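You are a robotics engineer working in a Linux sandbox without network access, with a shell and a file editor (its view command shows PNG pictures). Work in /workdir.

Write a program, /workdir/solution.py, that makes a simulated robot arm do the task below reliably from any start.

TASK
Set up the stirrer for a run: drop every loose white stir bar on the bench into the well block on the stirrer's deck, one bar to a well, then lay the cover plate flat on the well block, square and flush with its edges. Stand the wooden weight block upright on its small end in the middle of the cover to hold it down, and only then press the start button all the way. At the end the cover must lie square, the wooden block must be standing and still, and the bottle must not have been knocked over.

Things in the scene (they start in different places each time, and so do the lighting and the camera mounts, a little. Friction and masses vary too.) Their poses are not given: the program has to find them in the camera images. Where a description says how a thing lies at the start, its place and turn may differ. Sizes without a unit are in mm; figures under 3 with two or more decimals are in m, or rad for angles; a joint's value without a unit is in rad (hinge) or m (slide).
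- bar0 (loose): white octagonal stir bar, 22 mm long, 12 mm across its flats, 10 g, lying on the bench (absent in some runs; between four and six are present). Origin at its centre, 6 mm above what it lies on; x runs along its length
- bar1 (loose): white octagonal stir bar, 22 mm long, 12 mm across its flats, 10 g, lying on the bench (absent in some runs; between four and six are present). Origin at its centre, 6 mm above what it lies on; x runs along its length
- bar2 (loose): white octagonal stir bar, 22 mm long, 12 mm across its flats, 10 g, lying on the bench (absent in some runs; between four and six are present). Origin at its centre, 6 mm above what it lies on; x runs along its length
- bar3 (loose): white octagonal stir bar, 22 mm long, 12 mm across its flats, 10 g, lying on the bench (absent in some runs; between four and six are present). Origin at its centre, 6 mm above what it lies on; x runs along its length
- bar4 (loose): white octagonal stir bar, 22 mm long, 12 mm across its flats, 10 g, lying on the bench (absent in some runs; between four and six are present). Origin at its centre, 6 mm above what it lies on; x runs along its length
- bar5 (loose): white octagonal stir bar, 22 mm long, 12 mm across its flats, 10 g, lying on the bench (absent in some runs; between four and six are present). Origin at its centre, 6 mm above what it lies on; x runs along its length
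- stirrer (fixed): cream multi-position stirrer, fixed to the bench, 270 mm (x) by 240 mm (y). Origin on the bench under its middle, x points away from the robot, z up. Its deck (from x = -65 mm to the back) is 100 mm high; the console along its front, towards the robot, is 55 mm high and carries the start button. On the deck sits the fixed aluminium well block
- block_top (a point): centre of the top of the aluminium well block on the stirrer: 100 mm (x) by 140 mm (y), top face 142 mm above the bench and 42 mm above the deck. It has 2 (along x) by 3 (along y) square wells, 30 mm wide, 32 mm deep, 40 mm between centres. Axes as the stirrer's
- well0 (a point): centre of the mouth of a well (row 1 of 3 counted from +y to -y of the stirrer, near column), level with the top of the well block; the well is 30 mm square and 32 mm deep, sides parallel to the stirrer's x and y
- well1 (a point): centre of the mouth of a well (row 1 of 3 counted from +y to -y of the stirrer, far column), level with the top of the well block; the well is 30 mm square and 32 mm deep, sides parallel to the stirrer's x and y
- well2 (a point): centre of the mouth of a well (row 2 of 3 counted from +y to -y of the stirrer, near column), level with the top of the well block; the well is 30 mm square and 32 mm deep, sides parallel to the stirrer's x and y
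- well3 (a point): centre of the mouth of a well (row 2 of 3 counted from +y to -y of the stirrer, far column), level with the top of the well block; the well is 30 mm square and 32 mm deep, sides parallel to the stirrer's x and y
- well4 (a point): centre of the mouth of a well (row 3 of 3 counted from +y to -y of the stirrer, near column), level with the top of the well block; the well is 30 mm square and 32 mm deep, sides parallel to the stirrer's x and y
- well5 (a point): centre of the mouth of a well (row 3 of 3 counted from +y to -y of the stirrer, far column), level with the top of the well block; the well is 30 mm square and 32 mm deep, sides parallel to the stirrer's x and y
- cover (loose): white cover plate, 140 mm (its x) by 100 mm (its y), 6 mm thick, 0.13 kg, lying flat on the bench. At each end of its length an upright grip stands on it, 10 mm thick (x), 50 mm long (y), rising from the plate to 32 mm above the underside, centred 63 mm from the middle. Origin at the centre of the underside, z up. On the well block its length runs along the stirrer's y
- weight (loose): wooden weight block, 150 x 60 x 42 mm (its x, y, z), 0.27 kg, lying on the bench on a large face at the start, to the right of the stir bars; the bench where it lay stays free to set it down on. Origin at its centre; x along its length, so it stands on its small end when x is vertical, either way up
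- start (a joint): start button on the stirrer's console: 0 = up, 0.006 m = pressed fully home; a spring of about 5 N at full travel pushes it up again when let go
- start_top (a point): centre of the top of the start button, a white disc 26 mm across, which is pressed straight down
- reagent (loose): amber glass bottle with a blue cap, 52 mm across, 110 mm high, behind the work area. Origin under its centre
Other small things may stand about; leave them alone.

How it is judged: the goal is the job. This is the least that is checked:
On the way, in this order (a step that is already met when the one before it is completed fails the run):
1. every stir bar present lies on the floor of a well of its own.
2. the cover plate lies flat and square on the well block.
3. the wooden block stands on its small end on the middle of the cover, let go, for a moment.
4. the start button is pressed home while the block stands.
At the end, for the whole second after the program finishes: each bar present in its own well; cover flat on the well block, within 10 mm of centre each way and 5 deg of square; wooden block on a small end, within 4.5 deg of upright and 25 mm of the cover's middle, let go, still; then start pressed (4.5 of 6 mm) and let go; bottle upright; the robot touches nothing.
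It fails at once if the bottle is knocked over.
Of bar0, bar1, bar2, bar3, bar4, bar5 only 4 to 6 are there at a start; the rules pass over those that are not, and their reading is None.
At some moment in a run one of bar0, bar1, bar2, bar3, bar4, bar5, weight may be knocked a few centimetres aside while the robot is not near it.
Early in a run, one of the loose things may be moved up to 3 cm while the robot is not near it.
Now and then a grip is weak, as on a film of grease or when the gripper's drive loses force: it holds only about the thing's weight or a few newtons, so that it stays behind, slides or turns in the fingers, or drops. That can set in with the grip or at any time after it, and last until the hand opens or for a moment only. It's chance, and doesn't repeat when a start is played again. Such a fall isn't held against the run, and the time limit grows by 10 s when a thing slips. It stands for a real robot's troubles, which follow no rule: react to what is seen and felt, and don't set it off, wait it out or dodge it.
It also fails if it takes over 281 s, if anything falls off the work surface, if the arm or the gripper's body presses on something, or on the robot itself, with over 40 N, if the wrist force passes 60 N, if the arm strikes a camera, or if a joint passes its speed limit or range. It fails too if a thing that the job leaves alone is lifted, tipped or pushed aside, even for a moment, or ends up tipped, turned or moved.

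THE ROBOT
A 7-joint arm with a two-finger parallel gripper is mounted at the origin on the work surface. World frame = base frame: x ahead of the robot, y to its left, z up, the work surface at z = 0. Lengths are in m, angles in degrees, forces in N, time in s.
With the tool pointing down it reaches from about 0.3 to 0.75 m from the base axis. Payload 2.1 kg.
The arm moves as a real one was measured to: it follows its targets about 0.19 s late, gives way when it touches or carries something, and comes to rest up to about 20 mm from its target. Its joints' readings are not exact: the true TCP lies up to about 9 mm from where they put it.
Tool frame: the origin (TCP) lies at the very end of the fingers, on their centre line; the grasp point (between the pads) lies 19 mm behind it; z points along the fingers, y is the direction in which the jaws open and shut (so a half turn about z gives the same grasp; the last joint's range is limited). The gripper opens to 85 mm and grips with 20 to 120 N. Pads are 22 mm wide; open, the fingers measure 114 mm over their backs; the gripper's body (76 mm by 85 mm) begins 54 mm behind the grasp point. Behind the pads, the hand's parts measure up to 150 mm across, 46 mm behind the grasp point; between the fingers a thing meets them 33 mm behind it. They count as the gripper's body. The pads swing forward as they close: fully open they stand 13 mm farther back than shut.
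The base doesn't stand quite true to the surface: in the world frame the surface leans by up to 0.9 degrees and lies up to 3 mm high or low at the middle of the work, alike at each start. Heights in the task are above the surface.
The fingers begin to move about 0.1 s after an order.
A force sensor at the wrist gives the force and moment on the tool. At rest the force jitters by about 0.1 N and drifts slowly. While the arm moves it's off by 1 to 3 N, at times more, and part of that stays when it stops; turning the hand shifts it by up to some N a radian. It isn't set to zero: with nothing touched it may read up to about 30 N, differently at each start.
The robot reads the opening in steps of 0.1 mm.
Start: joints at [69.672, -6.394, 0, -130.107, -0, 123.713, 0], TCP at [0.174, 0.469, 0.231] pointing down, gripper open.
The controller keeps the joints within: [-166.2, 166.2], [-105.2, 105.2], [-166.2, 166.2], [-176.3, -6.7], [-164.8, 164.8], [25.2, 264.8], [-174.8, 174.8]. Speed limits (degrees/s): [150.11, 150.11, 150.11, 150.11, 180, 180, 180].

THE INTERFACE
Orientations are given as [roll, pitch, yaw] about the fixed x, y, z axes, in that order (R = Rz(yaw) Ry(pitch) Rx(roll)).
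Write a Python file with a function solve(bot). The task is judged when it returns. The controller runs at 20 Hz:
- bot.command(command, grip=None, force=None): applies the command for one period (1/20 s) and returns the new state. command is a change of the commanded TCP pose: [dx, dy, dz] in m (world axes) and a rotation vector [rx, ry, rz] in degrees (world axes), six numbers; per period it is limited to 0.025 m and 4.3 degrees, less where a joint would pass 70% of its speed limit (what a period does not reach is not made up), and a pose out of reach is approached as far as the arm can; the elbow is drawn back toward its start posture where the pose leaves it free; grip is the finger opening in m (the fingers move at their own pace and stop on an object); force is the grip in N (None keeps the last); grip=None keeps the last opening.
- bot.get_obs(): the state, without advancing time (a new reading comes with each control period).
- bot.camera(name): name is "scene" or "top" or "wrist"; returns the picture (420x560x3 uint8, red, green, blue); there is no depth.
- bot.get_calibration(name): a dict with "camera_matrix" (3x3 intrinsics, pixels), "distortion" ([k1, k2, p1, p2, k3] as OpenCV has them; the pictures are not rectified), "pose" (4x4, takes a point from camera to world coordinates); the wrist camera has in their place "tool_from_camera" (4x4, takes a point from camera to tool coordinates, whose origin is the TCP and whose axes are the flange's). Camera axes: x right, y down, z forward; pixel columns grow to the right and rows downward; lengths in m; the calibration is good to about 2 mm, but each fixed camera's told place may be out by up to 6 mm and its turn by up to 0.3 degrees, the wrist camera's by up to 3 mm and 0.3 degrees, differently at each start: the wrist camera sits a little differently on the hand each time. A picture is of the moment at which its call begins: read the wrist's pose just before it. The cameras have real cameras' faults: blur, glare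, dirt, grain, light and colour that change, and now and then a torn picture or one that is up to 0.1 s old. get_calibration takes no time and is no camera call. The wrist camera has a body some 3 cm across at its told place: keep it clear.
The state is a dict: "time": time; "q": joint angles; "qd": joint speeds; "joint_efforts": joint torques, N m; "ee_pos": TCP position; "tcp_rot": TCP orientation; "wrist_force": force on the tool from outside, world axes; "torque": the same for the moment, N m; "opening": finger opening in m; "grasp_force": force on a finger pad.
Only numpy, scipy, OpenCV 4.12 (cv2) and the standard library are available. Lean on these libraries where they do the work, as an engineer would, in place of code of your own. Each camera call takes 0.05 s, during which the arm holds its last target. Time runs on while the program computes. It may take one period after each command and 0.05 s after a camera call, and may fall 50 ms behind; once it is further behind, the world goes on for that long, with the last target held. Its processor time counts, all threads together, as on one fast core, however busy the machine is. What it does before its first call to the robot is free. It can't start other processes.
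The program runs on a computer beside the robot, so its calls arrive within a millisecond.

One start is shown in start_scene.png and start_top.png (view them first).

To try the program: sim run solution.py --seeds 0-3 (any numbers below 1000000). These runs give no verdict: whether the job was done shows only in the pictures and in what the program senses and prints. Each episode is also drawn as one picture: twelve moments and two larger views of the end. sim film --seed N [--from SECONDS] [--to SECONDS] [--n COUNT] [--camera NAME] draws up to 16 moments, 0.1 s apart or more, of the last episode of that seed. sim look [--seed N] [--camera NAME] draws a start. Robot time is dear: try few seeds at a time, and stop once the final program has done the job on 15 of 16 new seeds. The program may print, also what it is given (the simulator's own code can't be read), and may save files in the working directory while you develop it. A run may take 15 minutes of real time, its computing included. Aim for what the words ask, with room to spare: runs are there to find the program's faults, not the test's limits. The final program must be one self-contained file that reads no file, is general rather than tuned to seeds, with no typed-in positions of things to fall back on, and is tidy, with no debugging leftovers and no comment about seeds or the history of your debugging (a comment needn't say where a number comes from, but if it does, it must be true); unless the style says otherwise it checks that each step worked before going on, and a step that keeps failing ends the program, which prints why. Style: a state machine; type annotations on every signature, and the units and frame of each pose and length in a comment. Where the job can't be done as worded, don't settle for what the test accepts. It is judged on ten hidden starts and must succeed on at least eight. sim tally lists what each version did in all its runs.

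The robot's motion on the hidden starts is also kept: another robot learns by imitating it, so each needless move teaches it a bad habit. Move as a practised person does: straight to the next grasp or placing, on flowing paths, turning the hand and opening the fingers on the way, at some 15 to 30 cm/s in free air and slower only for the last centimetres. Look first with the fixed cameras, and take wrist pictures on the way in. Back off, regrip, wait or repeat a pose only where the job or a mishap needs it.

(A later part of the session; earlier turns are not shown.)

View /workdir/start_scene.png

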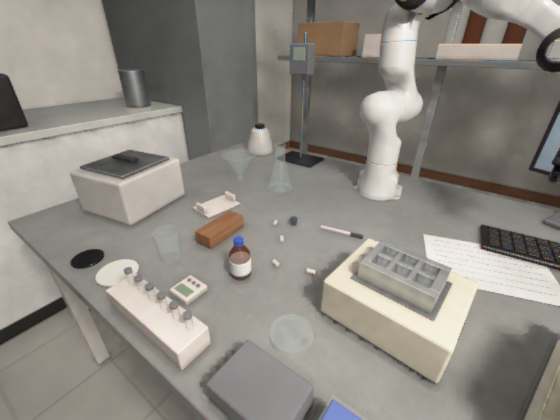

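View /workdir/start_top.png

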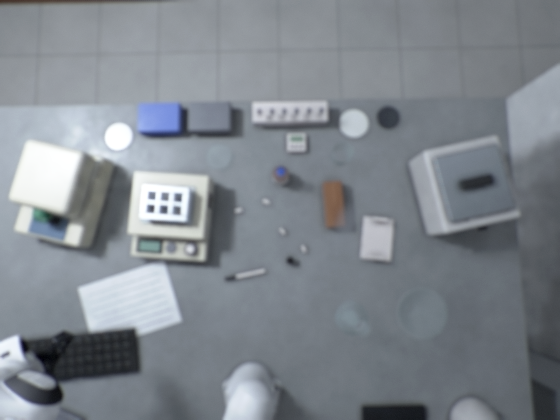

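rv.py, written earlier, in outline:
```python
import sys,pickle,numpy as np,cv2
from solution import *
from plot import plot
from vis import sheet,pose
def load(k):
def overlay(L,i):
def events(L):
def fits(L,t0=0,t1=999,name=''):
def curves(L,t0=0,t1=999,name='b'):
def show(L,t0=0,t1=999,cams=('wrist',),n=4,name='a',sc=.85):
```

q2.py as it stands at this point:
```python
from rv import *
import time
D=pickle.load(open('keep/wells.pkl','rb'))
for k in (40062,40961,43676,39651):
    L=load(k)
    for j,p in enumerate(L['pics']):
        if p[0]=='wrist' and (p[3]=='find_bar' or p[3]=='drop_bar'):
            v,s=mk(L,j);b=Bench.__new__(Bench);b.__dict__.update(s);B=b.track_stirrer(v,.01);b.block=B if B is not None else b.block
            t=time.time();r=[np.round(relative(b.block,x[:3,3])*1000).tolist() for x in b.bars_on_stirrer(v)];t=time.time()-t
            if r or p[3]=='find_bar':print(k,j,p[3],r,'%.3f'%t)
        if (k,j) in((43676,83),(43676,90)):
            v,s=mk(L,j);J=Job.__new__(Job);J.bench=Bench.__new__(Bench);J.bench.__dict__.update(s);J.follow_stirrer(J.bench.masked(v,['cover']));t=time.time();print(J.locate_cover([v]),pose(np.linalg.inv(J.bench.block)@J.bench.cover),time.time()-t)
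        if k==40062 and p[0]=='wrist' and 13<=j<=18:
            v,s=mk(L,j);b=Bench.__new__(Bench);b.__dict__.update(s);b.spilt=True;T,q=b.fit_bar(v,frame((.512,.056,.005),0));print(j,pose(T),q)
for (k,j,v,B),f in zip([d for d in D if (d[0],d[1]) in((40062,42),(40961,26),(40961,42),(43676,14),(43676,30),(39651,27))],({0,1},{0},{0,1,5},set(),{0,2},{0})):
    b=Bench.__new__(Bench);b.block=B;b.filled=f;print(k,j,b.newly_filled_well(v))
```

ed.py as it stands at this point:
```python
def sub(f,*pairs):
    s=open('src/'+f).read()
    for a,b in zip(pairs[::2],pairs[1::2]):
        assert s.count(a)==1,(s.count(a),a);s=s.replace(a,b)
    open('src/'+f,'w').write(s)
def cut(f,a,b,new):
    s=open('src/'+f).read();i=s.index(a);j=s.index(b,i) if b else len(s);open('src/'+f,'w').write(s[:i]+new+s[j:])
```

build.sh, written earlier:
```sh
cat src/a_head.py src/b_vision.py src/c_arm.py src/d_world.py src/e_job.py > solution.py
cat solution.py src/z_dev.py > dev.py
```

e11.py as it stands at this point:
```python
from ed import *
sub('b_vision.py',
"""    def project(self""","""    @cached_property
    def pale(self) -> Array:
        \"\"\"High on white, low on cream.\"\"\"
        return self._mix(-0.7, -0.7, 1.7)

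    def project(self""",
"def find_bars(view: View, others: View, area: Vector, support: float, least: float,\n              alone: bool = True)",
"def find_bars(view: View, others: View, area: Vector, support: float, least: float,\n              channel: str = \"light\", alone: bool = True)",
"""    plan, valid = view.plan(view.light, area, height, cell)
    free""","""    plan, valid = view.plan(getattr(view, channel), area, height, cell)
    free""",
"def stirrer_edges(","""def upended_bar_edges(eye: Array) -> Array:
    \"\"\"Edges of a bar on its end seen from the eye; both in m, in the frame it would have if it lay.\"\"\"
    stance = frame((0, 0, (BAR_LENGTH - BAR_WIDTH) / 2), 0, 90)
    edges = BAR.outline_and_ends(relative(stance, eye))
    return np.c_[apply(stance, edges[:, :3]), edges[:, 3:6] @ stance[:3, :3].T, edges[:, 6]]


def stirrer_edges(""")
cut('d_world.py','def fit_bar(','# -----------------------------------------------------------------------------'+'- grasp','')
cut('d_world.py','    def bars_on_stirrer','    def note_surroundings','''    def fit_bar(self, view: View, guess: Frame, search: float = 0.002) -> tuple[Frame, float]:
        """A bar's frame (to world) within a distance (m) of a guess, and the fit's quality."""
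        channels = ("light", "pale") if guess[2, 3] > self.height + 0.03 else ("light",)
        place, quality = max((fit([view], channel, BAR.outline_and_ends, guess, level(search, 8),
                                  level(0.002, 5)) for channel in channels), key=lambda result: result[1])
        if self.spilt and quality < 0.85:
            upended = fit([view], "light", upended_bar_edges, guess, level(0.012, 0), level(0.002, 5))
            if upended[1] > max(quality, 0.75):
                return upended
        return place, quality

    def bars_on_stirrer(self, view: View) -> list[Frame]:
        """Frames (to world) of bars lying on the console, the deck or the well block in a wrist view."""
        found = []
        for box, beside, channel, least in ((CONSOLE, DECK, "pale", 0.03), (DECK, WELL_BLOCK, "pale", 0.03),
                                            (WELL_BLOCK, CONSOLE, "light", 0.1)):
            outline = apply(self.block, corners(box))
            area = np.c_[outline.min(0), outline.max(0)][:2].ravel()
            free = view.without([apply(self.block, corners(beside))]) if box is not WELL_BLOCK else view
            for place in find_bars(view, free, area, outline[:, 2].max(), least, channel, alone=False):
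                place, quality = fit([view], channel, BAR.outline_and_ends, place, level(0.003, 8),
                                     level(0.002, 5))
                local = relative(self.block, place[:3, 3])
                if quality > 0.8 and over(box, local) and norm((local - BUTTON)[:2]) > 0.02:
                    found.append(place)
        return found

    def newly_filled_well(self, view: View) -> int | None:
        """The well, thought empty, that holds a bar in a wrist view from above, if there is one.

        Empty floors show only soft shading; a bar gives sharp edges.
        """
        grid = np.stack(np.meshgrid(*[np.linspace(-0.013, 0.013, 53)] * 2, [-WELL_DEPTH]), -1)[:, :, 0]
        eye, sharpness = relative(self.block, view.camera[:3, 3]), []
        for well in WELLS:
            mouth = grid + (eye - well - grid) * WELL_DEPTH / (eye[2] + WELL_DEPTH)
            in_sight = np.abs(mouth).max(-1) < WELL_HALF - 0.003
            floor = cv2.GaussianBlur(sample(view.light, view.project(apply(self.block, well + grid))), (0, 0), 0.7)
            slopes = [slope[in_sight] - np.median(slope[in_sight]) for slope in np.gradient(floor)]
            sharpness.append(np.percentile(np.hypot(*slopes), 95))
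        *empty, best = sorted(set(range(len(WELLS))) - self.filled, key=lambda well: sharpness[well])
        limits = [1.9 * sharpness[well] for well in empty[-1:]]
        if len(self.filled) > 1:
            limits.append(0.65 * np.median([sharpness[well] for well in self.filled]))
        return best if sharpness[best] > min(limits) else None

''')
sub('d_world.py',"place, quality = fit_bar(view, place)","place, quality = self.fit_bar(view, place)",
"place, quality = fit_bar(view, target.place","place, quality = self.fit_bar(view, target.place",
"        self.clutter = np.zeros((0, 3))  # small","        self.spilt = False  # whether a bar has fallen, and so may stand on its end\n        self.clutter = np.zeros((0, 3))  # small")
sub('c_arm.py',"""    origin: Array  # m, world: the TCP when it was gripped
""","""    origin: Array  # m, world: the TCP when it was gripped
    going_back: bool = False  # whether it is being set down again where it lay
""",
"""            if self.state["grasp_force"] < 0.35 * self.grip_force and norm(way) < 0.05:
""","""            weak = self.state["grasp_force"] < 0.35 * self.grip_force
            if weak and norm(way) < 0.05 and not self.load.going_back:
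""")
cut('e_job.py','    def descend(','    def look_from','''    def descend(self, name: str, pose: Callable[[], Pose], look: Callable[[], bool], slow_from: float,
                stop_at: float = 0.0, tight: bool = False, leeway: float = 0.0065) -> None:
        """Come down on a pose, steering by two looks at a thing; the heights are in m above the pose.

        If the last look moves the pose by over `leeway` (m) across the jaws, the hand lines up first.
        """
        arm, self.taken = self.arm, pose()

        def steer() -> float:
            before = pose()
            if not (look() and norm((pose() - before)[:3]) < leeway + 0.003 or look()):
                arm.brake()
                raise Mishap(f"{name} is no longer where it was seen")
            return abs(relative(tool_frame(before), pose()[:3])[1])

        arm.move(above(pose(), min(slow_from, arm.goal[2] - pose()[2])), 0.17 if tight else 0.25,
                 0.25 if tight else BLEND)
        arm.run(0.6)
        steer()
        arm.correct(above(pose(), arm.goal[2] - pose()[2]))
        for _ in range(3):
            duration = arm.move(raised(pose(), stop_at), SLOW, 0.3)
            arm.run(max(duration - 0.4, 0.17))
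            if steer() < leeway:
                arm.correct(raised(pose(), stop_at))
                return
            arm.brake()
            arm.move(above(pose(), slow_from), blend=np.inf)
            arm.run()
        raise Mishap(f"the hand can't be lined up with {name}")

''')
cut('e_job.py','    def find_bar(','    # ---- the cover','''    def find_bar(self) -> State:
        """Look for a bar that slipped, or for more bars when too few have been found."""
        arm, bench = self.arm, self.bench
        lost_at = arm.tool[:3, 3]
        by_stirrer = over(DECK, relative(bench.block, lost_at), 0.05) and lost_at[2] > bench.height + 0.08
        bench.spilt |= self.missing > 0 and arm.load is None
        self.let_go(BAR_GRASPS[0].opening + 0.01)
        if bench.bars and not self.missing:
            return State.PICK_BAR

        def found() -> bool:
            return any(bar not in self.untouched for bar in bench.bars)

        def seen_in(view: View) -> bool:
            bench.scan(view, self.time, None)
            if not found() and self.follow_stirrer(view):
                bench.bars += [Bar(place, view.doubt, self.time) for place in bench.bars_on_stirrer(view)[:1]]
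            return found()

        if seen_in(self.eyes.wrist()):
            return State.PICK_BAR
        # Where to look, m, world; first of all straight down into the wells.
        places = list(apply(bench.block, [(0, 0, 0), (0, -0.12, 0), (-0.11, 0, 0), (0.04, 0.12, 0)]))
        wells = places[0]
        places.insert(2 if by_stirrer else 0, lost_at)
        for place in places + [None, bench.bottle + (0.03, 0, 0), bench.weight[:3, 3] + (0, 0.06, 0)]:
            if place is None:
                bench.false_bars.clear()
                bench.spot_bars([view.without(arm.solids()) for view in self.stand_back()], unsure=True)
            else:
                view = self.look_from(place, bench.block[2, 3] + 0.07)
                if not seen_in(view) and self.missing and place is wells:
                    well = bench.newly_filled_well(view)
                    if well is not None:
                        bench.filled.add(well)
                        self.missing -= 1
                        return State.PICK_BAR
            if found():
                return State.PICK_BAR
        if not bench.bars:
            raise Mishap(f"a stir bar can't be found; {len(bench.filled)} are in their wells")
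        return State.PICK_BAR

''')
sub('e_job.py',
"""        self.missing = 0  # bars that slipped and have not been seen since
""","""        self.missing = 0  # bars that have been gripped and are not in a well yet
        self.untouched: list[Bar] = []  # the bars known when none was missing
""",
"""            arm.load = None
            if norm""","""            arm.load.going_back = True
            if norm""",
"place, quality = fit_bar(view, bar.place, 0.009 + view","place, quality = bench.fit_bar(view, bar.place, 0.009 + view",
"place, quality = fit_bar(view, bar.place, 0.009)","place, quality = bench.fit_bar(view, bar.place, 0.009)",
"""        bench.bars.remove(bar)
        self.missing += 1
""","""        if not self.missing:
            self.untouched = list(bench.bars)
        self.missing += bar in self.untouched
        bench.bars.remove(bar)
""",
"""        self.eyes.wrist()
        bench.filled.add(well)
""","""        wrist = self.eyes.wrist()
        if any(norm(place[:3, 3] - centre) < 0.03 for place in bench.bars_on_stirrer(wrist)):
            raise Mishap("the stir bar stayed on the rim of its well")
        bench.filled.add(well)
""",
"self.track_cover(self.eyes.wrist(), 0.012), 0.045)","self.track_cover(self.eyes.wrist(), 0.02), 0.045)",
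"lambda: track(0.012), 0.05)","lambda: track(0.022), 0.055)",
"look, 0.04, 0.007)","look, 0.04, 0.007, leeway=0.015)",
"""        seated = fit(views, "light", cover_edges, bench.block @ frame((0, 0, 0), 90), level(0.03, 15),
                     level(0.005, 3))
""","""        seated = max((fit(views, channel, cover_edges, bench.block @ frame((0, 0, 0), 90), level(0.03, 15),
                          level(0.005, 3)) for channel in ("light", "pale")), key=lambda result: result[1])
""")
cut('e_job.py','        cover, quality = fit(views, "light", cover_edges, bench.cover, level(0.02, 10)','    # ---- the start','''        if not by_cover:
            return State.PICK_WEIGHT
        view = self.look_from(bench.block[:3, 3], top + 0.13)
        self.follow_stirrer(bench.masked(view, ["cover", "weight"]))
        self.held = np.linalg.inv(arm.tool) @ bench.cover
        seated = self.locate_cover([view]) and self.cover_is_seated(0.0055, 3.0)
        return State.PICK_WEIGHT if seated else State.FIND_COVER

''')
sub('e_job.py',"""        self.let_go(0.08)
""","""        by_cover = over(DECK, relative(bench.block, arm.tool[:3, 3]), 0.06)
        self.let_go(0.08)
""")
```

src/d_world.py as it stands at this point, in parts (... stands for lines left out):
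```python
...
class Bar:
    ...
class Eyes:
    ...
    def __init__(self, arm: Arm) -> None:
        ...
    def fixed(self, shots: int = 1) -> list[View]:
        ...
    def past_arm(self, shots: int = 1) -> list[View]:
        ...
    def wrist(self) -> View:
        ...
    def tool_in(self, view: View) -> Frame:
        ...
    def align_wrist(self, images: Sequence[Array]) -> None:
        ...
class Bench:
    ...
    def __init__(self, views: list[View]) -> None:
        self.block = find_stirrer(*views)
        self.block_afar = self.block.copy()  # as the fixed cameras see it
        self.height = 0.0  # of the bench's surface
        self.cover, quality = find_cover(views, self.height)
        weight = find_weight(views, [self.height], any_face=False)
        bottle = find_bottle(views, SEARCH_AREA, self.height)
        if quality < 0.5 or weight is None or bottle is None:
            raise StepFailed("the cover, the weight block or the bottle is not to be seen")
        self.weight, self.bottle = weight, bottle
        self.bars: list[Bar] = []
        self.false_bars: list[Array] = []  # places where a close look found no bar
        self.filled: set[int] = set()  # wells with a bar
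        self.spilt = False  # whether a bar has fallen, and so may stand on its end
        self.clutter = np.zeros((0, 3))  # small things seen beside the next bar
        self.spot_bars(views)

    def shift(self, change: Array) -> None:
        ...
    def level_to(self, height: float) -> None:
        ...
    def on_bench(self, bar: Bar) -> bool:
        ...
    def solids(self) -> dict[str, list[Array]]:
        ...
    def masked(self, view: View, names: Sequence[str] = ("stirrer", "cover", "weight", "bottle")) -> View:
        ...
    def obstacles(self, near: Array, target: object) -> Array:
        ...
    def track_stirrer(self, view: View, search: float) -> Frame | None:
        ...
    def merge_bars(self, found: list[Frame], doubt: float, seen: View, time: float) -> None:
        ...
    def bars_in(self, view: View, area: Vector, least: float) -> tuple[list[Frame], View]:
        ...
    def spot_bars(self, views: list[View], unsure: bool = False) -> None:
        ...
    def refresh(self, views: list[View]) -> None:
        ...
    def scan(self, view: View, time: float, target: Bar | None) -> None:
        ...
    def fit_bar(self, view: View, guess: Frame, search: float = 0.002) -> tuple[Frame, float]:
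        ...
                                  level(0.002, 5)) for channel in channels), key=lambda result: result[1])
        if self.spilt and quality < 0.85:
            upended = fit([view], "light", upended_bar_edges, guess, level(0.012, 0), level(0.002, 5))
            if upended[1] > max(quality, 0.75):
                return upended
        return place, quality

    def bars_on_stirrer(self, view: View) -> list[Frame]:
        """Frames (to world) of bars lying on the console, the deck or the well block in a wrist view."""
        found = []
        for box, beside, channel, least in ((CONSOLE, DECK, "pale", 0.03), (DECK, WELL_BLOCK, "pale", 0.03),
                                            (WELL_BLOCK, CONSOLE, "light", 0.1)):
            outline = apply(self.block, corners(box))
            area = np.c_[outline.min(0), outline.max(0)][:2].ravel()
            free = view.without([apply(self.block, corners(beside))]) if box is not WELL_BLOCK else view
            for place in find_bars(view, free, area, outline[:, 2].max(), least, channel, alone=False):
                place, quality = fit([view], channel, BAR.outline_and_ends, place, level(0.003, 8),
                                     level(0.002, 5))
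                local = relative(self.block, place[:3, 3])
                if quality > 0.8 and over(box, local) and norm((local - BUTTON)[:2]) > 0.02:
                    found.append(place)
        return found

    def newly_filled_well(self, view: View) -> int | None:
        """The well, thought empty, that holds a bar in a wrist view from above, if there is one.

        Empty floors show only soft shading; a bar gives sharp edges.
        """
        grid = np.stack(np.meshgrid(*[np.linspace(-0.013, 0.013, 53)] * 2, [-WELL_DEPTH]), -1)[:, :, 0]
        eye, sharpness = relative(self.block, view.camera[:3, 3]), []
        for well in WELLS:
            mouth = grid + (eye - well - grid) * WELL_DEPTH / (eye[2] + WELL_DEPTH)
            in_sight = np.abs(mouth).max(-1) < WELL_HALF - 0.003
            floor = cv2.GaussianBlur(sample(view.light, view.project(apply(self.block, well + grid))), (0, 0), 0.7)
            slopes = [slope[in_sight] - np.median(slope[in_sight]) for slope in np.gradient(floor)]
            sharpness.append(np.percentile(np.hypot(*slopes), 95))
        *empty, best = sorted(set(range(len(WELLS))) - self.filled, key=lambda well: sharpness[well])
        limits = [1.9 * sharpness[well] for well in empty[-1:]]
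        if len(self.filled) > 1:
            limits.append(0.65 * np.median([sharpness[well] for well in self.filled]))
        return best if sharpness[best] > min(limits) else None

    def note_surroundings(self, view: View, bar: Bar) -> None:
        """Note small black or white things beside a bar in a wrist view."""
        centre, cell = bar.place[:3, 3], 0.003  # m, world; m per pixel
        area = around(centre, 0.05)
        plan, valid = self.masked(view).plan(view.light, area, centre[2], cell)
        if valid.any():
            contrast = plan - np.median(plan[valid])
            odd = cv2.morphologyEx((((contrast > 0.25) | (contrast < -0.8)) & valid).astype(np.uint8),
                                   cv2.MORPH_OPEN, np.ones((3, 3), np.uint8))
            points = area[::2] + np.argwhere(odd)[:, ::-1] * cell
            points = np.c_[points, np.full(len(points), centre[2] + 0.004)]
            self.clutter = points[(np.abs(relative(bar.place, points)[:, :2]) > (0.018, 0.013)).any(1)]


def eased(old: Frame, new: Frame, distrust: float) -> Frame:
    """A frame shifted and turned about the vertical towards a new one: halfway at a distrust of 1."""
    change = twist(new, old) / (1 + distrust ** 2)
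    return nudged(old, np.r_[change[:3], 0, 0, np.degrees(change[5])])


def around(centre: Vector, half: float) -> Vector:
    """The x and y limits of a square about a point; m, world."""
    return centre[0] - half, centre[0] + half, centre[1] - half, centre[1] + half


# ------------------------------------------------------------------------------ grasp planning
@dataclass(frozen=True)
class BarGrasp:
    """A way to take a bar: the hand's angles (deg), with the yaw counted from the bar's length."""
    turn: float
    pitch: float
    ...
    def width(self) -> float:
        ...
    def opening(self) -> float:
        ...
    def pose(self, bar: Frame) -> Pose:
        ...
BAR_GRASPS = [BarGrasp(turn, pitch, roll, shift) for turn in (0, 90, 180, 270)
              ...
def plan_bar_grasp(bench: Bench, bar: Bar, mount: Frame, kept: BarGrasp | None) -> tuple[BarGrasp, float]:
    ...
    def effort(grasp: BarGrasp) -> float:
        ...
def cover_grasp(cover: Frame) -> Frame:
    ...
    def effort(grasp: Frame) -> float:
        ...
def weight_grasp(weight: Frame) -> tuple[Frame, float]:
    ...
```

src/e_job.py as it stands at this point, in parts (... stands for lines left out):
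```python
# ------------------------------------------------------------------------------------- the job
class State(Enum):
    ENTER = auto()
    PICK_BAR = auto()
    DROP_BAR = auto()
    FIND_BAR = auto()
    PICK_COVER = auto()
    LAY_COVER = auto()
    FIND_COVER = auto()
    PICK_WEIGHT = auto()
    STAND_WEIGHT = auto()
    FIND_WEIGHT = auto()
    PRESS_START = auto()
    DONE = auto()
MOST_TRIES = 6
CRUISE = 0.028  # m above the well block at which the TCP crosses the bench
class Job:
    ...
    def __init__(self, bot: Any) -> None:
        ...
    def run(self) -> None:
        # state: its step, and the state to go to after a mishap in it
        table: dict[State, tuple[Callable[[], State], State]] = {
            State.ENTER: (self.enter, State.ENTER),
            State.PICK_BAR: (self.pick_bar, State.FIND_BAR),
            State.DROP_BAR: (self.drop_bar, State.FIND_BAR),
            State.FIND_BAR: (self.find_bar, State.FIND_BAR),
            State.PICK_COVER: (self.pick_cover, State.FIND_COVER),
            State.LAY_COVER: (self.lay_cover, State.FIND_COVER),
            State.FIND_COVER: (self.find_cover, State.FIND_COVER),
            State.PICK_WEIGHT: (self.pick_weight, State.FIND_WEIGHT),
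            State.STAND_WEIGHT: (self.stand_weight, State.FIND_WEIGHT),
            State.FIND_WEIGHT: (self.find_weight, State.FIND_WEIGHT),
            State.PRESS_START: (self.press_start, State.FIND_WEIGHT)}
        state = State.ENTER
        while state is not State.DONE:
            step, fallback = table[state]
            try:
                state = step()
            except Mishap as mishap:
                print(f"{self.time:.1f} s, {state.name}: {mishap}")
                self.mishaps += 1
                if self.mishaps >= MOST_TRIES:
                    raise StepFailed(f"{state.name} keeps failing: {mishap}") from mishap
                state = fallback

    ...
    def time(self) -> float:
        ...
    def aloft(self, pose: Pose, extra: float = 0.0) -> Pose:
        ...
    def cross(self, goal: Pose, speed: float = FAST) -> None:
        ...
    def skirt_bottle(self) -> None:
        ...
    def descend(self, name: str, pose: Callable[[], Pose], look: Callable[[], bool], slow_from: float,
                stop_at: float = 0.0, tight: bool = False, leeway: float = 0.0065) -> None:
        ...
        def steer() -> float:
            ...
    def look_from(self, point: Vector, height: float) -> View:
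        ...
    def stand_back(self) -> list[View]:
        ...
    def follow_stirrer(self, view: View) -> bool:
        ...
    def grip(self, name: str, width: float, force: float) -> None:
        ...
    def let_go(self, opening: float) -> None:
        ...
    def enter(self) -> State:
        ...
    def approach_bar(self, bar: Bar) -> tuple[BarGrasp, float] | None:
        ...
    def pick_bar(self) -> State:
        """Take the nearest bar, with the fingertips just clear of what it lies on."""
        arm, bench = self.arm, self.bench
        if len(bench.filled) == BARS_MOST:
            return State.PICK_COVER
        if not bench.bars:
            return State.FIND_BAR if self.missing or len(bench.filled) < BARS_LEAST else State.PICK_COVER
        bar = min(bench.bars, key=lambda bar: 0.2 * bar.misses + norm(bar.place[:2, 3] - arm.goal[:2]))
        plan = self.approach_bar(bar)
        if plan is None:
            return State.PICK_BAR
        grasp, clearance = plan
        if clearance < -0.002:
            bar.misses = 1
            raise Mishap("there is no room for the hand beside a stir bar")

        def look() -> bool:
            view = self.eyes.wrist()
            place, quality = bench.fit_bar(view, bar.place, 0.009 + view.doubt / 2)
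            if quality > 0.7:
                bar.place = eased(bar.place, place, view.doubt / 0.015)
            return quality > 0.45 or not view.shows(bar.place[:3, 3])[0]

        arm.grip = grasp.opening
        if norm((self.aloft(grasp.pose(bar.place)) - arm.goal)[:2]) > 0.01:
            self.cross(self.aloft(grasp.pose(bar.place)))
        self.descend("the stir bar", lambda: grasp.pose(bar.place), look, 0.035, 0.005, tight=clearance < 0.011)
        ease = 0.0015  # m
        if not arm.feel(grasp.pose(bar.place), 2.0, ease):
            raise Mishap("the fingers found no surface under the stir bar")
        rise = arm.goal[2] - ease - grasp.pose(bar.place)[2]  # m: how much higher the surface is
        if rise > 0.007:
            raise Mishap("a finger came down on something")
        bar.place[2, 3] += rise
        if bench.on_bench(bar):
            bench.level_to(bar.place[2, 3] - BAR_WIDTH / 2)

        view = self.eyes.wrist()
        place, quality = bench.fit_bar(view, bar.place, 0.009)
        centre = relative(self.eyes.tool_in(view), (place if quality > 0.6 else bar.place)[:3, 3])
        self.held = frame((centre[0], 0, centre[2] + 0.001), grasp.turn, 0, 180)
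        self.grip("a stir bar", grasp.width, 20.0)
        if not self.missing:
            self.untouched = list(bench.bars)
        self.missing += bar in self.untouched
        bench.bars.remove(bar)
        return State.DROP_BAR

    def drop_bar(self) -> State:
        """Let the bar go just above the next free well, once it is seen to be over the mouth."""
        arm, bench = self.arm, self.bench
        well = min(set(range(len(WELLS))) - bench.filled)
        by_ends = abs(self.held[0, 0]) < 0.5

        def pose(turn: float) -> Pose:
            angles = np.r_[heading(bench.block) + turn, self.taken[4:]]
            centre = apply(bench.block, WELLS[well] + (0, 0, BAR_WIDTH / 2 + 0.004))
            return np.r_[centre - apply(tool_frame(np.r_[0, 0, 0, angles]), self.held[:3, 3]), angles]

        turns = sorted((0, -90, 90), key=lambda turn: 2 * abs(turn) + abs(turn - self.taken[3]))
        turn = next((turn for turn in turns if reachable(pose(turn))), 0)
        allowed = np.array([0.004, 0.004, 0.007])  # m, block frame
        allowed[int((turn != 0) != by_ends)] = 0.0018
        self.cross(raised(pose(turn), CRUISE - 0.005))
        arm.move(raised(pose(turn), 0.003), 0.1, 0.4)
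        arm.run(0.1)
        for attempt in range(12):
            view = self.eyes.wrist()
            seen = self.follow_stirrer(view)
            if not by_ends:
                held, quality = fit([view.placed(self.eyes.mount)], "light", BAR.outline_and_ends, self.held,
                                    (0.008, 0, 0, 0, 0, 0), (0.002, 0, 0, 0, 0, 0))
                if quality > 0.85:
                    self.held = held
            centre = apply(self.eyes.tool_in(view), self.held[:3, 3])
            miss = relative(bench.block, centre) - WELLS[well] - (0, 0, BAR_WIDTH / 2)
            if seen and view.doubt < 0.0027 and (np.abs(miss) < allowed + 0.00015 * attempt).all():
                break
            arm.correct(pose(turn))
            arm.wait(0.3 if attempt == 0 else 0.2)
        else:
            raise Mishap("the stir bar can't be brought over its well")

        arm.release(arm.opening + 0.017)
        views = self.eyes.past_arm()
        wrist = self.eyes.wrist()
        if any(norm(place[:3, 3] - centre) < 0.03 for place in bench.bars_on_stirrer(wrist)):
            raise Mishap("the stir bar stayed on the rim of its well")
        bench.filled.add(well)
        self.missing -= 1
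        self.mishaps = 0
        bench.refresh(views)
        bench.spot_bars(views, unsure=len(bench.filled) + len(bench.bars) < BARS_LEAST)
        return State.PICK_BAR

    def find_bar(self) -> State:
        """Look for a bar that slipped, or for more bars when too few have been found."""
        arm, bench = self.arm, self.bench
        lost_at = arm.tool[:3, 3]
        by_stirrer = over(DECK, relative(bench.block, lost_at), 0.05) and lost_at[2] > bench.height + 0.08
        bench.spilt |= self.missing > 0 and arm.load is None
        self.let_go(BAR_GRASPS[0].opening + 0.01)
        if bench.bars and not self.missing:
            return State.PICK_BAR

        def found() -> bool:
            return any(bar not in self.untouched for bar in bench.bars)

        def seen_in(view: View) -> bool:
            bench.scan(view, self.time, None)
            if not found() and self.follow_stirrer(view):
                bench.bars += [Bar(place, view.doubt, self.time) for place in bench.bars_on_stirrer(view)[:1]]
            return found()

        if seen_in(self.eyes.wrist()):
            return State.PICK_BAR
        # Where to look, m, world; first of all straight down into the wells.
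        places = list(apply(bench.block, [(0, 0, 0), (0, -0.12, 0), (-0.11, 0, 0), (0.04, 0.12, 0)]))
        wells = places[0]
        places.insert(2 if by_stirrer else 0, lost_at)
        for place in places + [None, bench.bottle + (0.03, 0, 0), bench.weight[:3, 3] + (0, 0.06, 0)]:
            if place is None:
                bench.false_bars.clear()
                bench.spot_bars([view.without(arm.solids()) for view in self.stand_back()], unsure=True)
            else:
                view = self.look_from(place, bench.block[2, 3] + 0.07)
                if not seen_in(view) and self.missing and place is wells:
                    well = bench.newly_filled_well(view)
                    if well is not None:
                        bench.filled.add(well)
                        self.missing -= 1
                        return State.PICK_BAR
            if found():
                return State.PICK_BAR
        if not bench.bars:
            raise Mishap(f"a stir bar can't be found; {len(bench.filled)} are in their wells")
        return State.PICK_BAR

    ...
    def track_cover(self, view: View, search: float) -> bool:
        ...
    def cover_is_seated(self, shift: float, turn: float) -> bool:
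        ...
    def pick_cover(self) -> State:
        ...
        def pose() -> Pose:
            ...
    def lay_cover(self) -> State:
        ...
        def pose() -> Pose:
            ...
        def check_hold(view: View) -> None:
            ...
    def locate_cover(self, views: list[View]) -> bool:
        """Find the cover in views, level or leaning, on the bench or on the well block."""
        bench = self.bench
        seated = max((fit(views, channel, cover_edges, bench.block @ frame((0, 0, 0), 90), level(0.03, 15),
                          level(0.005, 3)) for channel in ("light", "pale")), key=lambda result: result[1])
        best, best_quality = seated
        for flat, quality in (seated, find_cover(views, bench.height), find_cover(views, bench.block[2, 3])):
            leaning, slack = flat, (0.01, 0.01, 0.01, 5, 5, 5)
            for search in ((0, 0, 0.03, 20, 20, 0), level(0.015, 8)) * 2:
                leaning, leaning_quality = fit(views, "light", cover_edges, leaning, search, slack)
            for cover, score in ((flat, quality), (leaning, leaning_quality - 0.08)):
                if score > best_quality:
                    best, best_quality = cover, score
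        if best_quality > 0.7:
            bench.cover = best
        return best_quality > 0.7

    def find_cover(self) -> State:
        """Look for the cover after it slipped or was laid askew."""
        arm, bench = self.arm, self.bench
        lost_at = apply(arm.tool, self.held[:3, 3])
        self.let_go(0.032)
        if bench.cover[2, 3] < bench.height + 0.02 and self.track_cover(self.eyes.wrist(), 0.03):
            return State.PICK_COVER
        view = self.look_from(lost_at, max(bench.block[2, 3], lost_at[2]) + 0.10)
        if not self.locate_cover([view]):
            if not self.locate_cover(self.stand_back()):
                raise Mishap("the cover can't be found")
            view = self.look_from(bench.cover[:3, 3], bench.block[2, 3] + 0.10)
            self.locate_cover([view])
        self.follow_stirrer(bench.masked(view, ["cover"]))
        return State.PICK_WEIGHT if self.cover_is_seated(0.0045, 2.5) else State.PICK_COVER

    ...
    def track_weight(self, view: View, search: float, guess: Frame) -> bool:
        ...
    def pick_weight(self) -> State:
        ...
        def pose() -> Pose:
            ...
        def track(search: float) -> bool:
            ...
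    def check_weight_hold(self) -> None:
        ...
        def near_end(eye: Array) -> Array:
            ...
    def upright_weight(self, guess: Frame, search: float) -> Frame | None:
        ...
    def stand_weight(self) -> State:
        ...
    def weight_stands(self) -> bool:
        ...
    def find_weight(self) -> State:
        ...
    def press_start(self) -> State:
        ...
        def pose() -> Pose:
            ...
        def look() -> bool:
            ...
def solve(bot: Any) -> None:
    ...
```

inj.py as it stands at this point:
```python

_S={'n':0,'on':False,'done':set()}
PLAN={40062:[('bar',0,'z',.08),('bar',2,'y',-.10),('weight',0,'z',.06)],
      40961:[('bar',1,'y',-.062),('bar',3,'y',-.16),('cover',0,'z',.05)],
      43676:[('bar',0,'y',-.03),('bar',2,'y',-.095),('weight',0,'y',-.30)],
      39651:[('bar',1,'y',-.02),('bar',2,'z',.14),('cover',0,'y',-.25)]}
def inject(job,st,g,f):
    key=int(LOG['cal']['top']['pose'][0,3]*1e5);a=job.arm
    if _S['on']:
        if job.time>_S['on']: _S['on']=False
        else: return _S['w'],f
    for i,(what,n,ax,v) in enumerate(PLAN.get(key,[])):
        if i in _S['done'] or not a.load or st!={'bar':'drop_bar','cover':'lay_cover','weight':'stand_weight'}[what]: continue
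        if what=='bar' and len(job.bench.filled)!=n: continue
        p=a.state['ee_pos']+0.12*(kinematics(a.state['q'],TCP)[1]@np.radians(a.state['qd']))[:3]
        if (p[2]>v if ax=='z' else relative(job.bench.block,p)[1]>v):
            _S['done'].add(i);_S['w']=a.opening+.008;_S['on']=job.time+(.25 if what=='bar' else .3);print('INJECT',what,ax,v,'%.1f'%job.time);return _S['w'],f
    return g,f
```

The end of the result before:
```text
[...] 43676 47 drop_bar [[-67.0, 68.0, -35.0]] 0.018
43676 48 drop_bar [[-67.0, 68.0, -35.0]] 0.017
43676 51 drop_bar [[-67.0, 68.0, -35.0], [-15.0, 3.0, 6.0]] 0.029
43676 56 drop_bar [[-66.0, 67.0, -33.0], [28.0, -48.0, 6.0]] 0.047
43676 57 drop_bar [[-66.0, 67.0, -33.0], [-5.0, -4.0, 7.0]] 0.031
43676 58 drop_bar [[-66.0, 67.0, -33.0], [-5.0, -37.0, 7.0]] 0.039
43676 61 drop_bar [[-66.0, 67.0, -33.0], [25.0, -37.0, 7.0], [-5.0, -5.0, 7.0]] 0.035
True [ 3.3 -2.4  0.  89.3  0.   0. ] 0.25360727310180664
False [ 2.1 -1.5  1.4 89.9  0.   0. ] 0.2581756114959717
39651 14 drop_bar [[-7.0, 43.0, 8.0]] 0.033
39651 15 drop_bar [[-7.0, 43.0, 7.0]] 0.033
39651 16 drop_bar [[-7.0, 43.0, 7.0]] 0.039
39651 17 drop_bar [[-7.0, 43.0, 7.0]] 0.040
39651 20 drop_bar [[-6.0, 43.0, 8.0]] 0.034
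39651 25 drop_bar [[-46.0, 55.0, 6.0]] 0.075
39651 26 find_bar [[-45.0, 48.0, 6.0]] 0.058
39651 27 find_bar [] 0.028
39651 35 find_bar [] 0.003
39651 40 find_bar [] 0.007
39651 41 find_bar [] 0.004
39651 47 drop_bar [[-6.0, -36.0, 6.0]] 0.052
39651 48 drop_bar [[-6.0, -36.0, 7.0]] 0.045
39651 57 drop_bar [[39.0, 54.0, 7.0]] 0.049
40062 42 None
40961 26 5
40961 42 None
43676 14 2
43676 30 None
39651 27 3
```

```bash
cd /workdir && cat > q2.py <<'E'
from rv import *
for k in (40062,40961,43676,39651):
    L=load(k);r=[]
    for j,p in enumerate(L['pics']):
        if p[0]=='wrist' and p[3]=='drop_bar' and L['pics'][j-1][0]=='scene':
            v,s=mk(L,j);v0,_=mk(L,j-3);T=v0.camera@np.linalg.inv(s['mount'])@s['held'];G=T.copy();G[2,3]=s['block'][2,3]+.006
            r.append([round(fit([x],'light',BAR.outline_and_ends,g,level(.005,8),level(.002,5))[1],2) for x,g in((v0,G),(v,G))])
    print(k,r)
L=load(43676);v,s=mk(L,90)
for ch in('light','pale','blue'):
    T,q=fit([v],ch,cover_edges,s['block']@frame((0,0,0),90),level(.03,15),level(.005,3));print(ch,pose(np.linalg.inv(s['block'])@T),q)
    T,q=fit([v],ch,lambda e:cover_edges(e)*[1,1,1,1,1,1,0],s['block']@frame((0,0,0),90),level(.03,15),(.005,.005,.004,0,0,3));print(ch,pose(np.linalg.inv(s['block'])@T),q)
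E
python3 q2.py
```

```text
40062 [[0.81, 0.59], [0.72, 0.62], [0.83, 0.71], [0.8, 0.6], [0.7, 0.69]]
40961 [[0.84, 0.64], [0.78, 0.68], [0.76, 0.77], [0.8, 0.7]]
43676 [[1.0, 0.7], [1.0, 0.93], [1.0, 0.75], [1.0, 0.95]]
39651 [[0.74, 0.71], [0.75, 0.56], [0.87, 0.47]]
light [ 3.7 15.9  0.  89.4  0.   0. ] 0.6408450704225352
light [ 3.3 -4.  -0.9 89.2  0.   0. ] 0.8943661971830986
pale [ 3.4 -3.8  0.  89.2  0.   0. ] 0.6619718309859155
pale [ 2.9 -3.7 -0.5 89.2  0.   0. ] 0.7605633802816901
blue [ 3.3 -3.7  0.  89.3  0.   0. ] 0.49295774647887325
blue [ 3.5 -3.7 -0.5 89.4  0.   0. ] 0.7183098591549296
```

```bash
cd /workdir && cat > q2.py <<'E'
from rv import *
def sharp(view,B):
    ax=np.arange(-.013,.0131,.0005);g=np.stack(np.meshgrid(ax,ax,[-WELL_DEPTH]),-1)[:,:,0];eye=relative(B,view.camera[:3,3]);r=[]
    for w in WELLS:
        fl=w+g;mouth=fl+(eye-fl)*WELL_DEPTH/(eye[2]+WELL_DEPTH);P=apply(B,fl)
        ok=(np.abs(mouth-w).max(-1)<WELL_HALF-.003)&view.shows(P.reshape(-1,3)).reshape(P.shape[:2])
        if ok.sum()<100: r.append(0);continue
        im=cv2.GaussianBlur(sample(view.light,view.project(P)),(0,0),.7)
        gx,gy=np.gradient(im);e=np.hypot(gx-np.median(gx[ok]),gy-np.median(gy[ok]));r.append(np.percentile(e[ok],95))
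    return (np.array(r)*1000).round()
out=[]
for k in (40062,40961,43676,39651):
    L=load(k)
    for j,p in enumerate(L['pics']):
        if p[0]=='wrist' and p[3]=='drop_bar' and L['pics'][j-1][0]=='scene':
            v,s=mk(L,j);b=Bench.__new__(Bench);b.__dict__.update(s);B=b.track_stirrer(v,.005);w=min(set(range(6))-s['filled']);print(k,j,w,s['filled'],sharp(v,B));out.append(v.image[130:380,130:430])
sheet(out,6,'a')
E
python3 q2.py
```

View /workdir/pics/a.png

```text
40062 27 0 set() [79. 53. 44. 53. 36. 52.]
40062 36 1 {0} [ 87. 104.   0.  51.   0.  38.]
40062 56 2 {0, 1, 5} [139. 134.  90.  51.  49.  54.]
40062 69 3 {0, 1, 2, 5} [  0. 107.  83.  51.   0.  43.]
40062 81 4 {0, 1, 2, 3, 5} [123. 137.  86. 148. 112.  51.]
40961 19 0 set() [ 0. 54.  0. 68.  0. 20.]
40961 35 1 {0, 5} [150. 197.   0.  46.   0. 115.]
40961 52 2 {0, 1, 3, 5} [279. 287. 231.  73.  41. 227.]
40961 61 4 {0, 1, 2, 3, 5} [411. 243. 351.  64. 192. 283.]
43676 23 0 {2} [108.  34. 149.  43.  43.  47.]
43676 40 1 {0, 2, 5} [ 89. 124.   0.  45.   0.  44.]
43676 51 3 {0, 1, 2, 5} [  0. 150. 108.  99.   0.  44.]
43676 61 4 {0, 1, 2, 3, 5} [ 48. 167. 121. 191. 156.  34.]
39651 20 0 set() [108.  61.  34.  50.  23.  49.]
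39651 51 1 {0, 3} [ 90.  85.   0. 175.   0.  41.]
39651 61 2 {0, 1, 3} [105. 134.  68. 149.  33.  48.]
```

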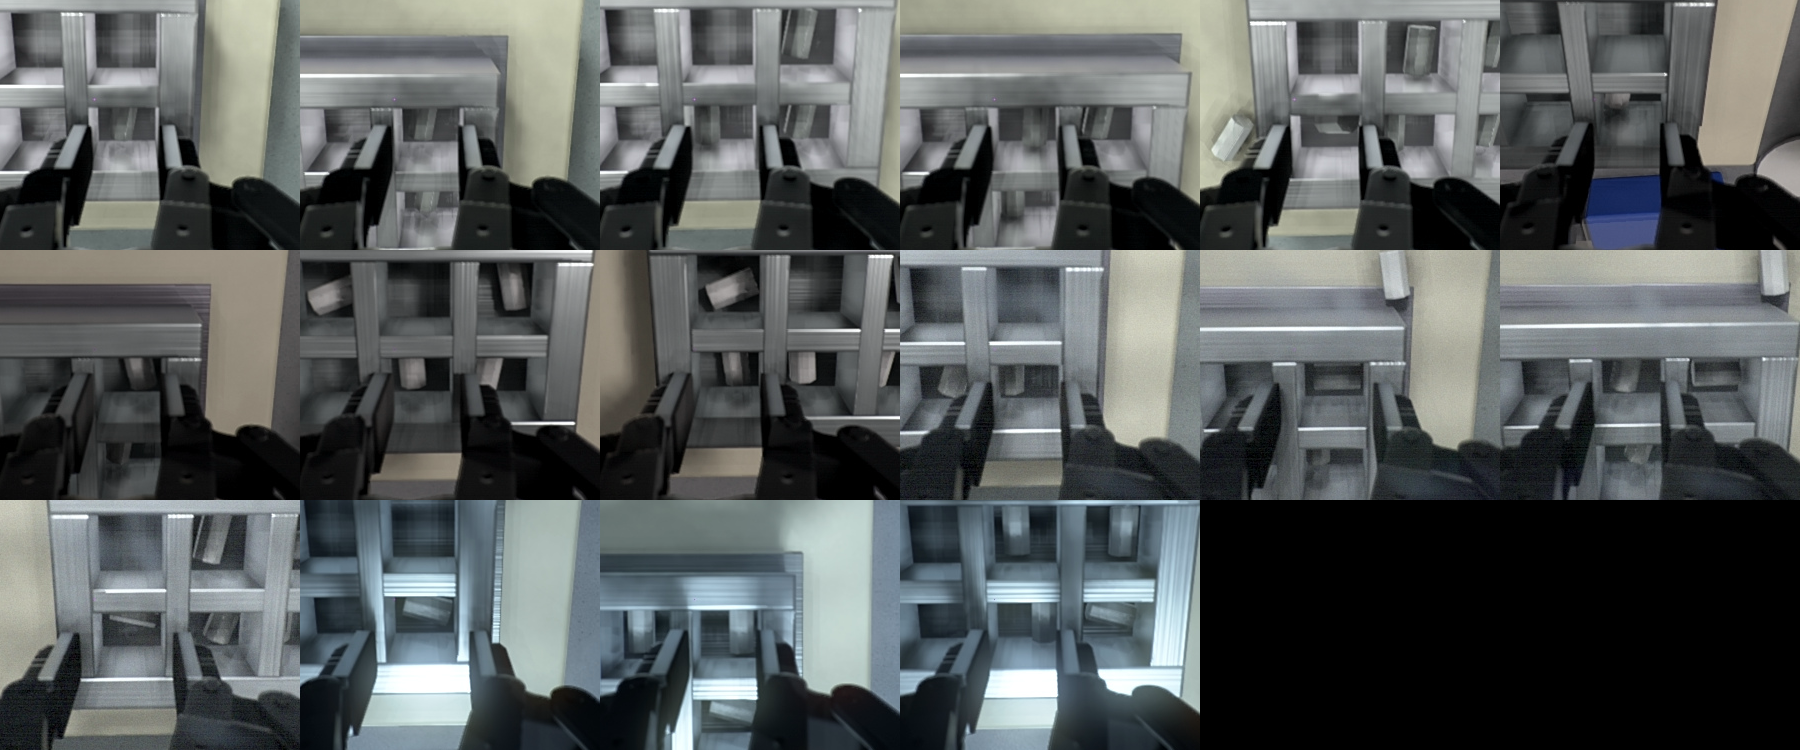

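```bash
cd /workdir && cat > e12.py <<'E'
from ed import *
cut('d_world.py','    def bars_on_stirrer','    def note_surroundings','''    def bars_on_stirrer(self, view: View) -> list[Frame]:
        """Frames (to world) of bars lying on the console or the deck in a wrist view."""
        found = []
        for box, taller in ((CONSOLE, DECK), (DECK, WELL_BLOCK)):
            outline = apply(self.block, corners(box))
            area = np.c_[outline.min(0), outline.max(0)][:2].ravel()
            free = view.without([apply(self.block, corners(taller))])
            for place in find_bars(view, free, area, outline[:, 2].max(), 0.03, "pale", alone=False):
                place, quality = self.fit_bar(view, place, 0.003)
                local = relative(self.block, place[:3, 3])
                if quality > 0.8 and over(box, local) and norm((local - BUTTON)[:2]) > 0.02:
                    found.append(place)
        return found

    def well_sharpness(self, view: View) -> Array:
        """For each well, how sharp the edges on its floor are in a wrist view; zero if it is hidden.

        An empty floor shows only soft shading; a bar gives about twice as much or more.
        """
        grid = np.stack(np.meshgrid(*[np.linspace(-0.013, 0.013, 53)] * 2, [-WELL_DEPTH]), -1)[:, :, 0]
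        eye, sharpness = relative(self.block, view.camera[:3, 3]), np.zeros(len(WELLS))
        for i, well in enumerate(WELLS):
            floor = apply(self.block, well + grid)
            mouth = grid + (eye - well - grid) * WELL_DEPTH / (eye[2] + WELL_DEPTH)
            in_sight = np.abs(mouth).max(-1) < WELL_HALF - 0.003
            in_sight &= view.shows(floor.reshape(-1, 3)).reshape(in_sight.shape)
            if in_sight.sum() > 100:
                shades = cv2.GaussianBlur(sample(view.light, view.project(floor)), (0, 0), 0.7)
                slopes = [slope[in_sight] - np.median(slope[in_sight]) for slope in np.gradient(shades)]
                sharpness[i] = np.percentile(np.hypot(*slopes), 95)
        return sharpness

    @property
    def empty(self) -> list[int]:
        """The wells without a bar."""
        return sorted(set(range(len(WELLS))) - self.filled)

    def confirm_wells(self, view: View, overhead: bool = False) -> None:
        """Note the filled wells whose bar shows in a wrist view; one from overhead needs less proof."""
        sharpness = self.well_sharpness(view)
        limit = max(1.3 * sharpness[self.empty].max(initial=0.0), 0.065)
        if overhead:
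            limit = min(limit, 0.55 * np.median(sharpness[list(self.filled)]))
        self.confirmed |= {well for well in self.filled if sharpness[well] > limit}

    def newly_filled_well(self, view: View) -> int | None:
        """The well, thought empty, that holds a bar in a wrist view from overhead, if there is one."""
        sharpness = self.well_sharpness(view)
        *others, best = sorted(self.empty, key=lambda well: sharpness[well])
        limits = [1.9 * sharpness[well] for well in others[-1:]]
        if len(self.filled) > 1:
            limits.append(0.65 * np.median(sharpness[list(self.filled)]))
        return best if sharpness[best] > min(limits) else None

    def wells_show(self, view: View) -> bool:
        """Whether a view shows dark wells between bright ribs, and so no cover on the well block."""
        points = apply(self.block, np.stack([WELLS + (0, 0.02, 0), WELLS]))
        ribs, wells = sample(view.light, view.project(points))
        return not view.shows(points[1]).any() or bool(np.median(ribs - wells) > 0.15)

''')
sub('d_world.py',"        self.spilt = False","        self.confirmed: set[int] = set()  # filled wells in which the bar has been seen\n        self.spilt = False")
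sub('e_job.py',
"    PICK_COVER = auto()","    CHECK_WELLS = auto()\n    PICK_COVER = auto()",
"            State.PICK_COVER: (","            State.CHECK_WELLS: (self.check_wells, State.FIND_BAR),\n            State.PICK_COVER: (",
"""            return State.PICK_COVER
        if not bench.bars:
            return State.FIND_BAR if self.missing or len(bench.filled) < BARS_LEAST else State.PICK_COVER
""","""            return State.CHECK_WELLS
        if not bench.bars:
            return State.FIND_BAR if self.missing or len(bench.filled) < BARS_LEAST else State.CHECK_WELLS
""",
"well = min(set(range(len(WELLS))) - bench.filled)","well = bench.empty[0]",
"""        wrist = self.eyes.wrist()
        if any(norm(place[:3, 3] - centre) < 0.03 for place in bench.bars_on_stirrer(wrist)):
            raise Mishap("the stir bar stayed on the rim of its well")
        bench.filled.add(well)
""","""        bench.filled.add(well)
        bench.confirm_wells(self.eyes.wrist())
""",
"""                        bench.filled.add(well)
""","""                        bench.filled.add(well)
                        bench.confirmed.add(well)
""",
"""    def find_bar(self)""","""    def check_wells(self) -> State:
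        \"\"\"Look into the wells from overhead if a dropped bar has not been seen in its well yet.\"\"\"
        bench = self.bench
        if bench.filled - bench.confirmed:
            view = self.look_from(bench.block[:3, 3], bench.block[2, 3] + 0.07)
            self.follow_stirrer(view)
            bench.confirm_wells(view, overhead=True)
        if bench.filled - bench.confirmed:
            self.missing, self.untouched = len(bench.filled - bench.confirmed), []
            bench.filled &= bench.confirmed
            raise Mishap("a stir bar is not in its well")
        return State.PICK_COVER

    def find_bar(self)""",
"""        seated = max((fit(views, channel, cover_edges, bench.block @ frame((0, 0, 0), 90), level(0.03, 15),
                          level(0.005, 3)) for channel in ("light", "pale")), key=lambda result: result[1])
        best, best_quality = seated
        for flat, quality in (seated, find_cover(views, bench.height), find_cover(views, bench.block[2, 3])):
""","""        best, best_quality, guesses = bench.cover, 0.0, [find_cover(views, bench.height)]
        if not bench.wells_show(views[0]):
            # Against the deck the cover may be the brighter or the darker.
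            guesses.append(fit(views, "light", lambda eye: cover_edges(eye) * (1, 1, 1, 1, 1, 1, 0),
                               bench.block @ frame((0, 0, 0), 90), level(0.03, 15),
                               (0.005, 0.005, 0.004, 0, 0, 3)))
        for flat, quality in guesses:
""",
"return State.PICK_WEIGHT if self.cover_is_seated(0.0045, 2.5)","return State.PICK_WEIGHT if self.cover_is_seated(0.0055, 3.0)")
E
python3 e12.py; sh build.sh
python3 - <<'E'
s=open('inj.py').read();i=s.index('PLAN=');j=s.index('def inject')
open('inj.py','w').write(s[:i]+"""PLAN={43158:[('bar',0,'z',.08),('bar',2,'y',-.10),('bar',3,'y',-.12)],
      40992:[('bar',1,'y',-.09),('bar',3,'y',-.11),('cover',0,'y',.02)],
      43632:[('bar',2,'y',-.105),('weight',0,'z',.12)]}
"""+s[j:])
E
cat dev.py inj.py > devi.py; sim run devi.py --seeds 8-11
```

```text
seed 8: ran (145.34 s, 1.49 s of it while the program computed)
  peaks (forces smoothed over 0.04 s; joint_speed as a share of its limit): {'wrist_N': 12.29, 'joint_speed': 0.47}
  printed:
    INJECT bar z 0.08 6.1
    6.6 s, DROP_BAR: a stir bar slipped out of the fingers
    INJECT bar y -0.1 26.1
    26.6 s, DROP_BAR: a stir bar slipped out of the fingers
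    INJECT bar y -0.12 41.6
    42.1 s, DROP_BAR: a stir bar slipped out of the fingers
    76.3 s, FIND_BAR: a stir bar can't be found; 4 are in their wells
    89.8 s, FIND_BAR: a stir bar can't be found; 4 are in their wells
    103.3 s, FIND_BAR: a stir bar can't be found; 4 are in their wells
    116.7 s, FIND_BAR: a stir bar can't be found; 4 are in their wells
    130.2 s, FIND_BAR: a stir bar can't be found; 4 are in their wells
    143.7 s, FIND_BAR: a stir bar can't be found; 4 are in their wells
    Stopped: FIND_BAR keeps failing: a stir bar can't be found; 4 are in their wells
    key 43158 filled 4
seed 9: ran (95.82 s, 1.42 s of it while the program computed)
  peaks (forces smoothed over 0.04 s; joint_speed as a share of its limit): {'wrist_N': 11.43, 'joint_speed': 0.69}
  printed:
    INJECT bar y -0.09 14.4
    14.9 s, DROP_BAR: a stir bar slipped out of the fingers
    INJECT bar y -0.11 48.0
    48.5 s, DROP_BAR: a stir bar slipped out of the fingers
    77.0 s, PICK_BAR: the fingers closed to 10 mm on a stir bar
    80.6 s, PICK_BAR: the fingers closed to 11 mm on a stir bar
    83.9 s, PICK_BAR: the fingers closed to 11 mm on a stir bar
    87.2 s, PICK_BAR: the fingers closed to 11 mm on a stir bar
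    90.5 s, PICK_BAR: the fingers closed to 11 mm on a stir bar
    94.4 s, PICK_BAR: the fingers closed to 11 mm on a stir bar
    Stopped: PICK_BAR keeps failing: the fingers closed to 11 mm on a stir bar
    key 40992 filled 5
seed 10: ran (79.58 s, 0.88 s of it while the program computed)
  peaks (forces smoothed over 0.04 s; joint_speed as a share of its limit): {'wrist_N': 17.18, 'joint_speed': 0.53}
  printed:
    12.6 s, DROP_BAR: the grip on a stir bar gave way
    INJECT bar y -0.105 24.7
    25.2 s, DROP_BAR: a stir bar slipped out of the fingers
    41.7 s, PICK_BAR: the stir bar is no longer where it was seen
    INJECT weight z 0.12 63.8
    64.3 s, STAND_WEIGHT: the weight block slipped out of the fingers
    Done: the bars are in their wells, the cover and the weight block are on, start is pressed.
    key 43632 filled 5
seed 11: ran (74.47 s, 0.72 s of it while the program computed)
  peaks (forces smoothed over 0.04 s; joint_speed as a share of its limit): {'wrist_N': 15.57, 'joint_speed': 0.5}
  printed:
    52.5 s, STAND_WEIGHT: the weight block did not meet the cover
    Done: the bars are in their wells, the cover and the weight block are on, start is pressed.
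    key 40648 filled 4
seed 8 drawn, picture: /workdir/pics/film_51_8.png
seed 9 drawn, picture: /workdir/pics/film_51_9.png
seed 10 drawn, picture: /workdir/pics/film_51_10.png
seed 11 drawn, picture: /workdir/pics/film_51_11.png
4 run
```

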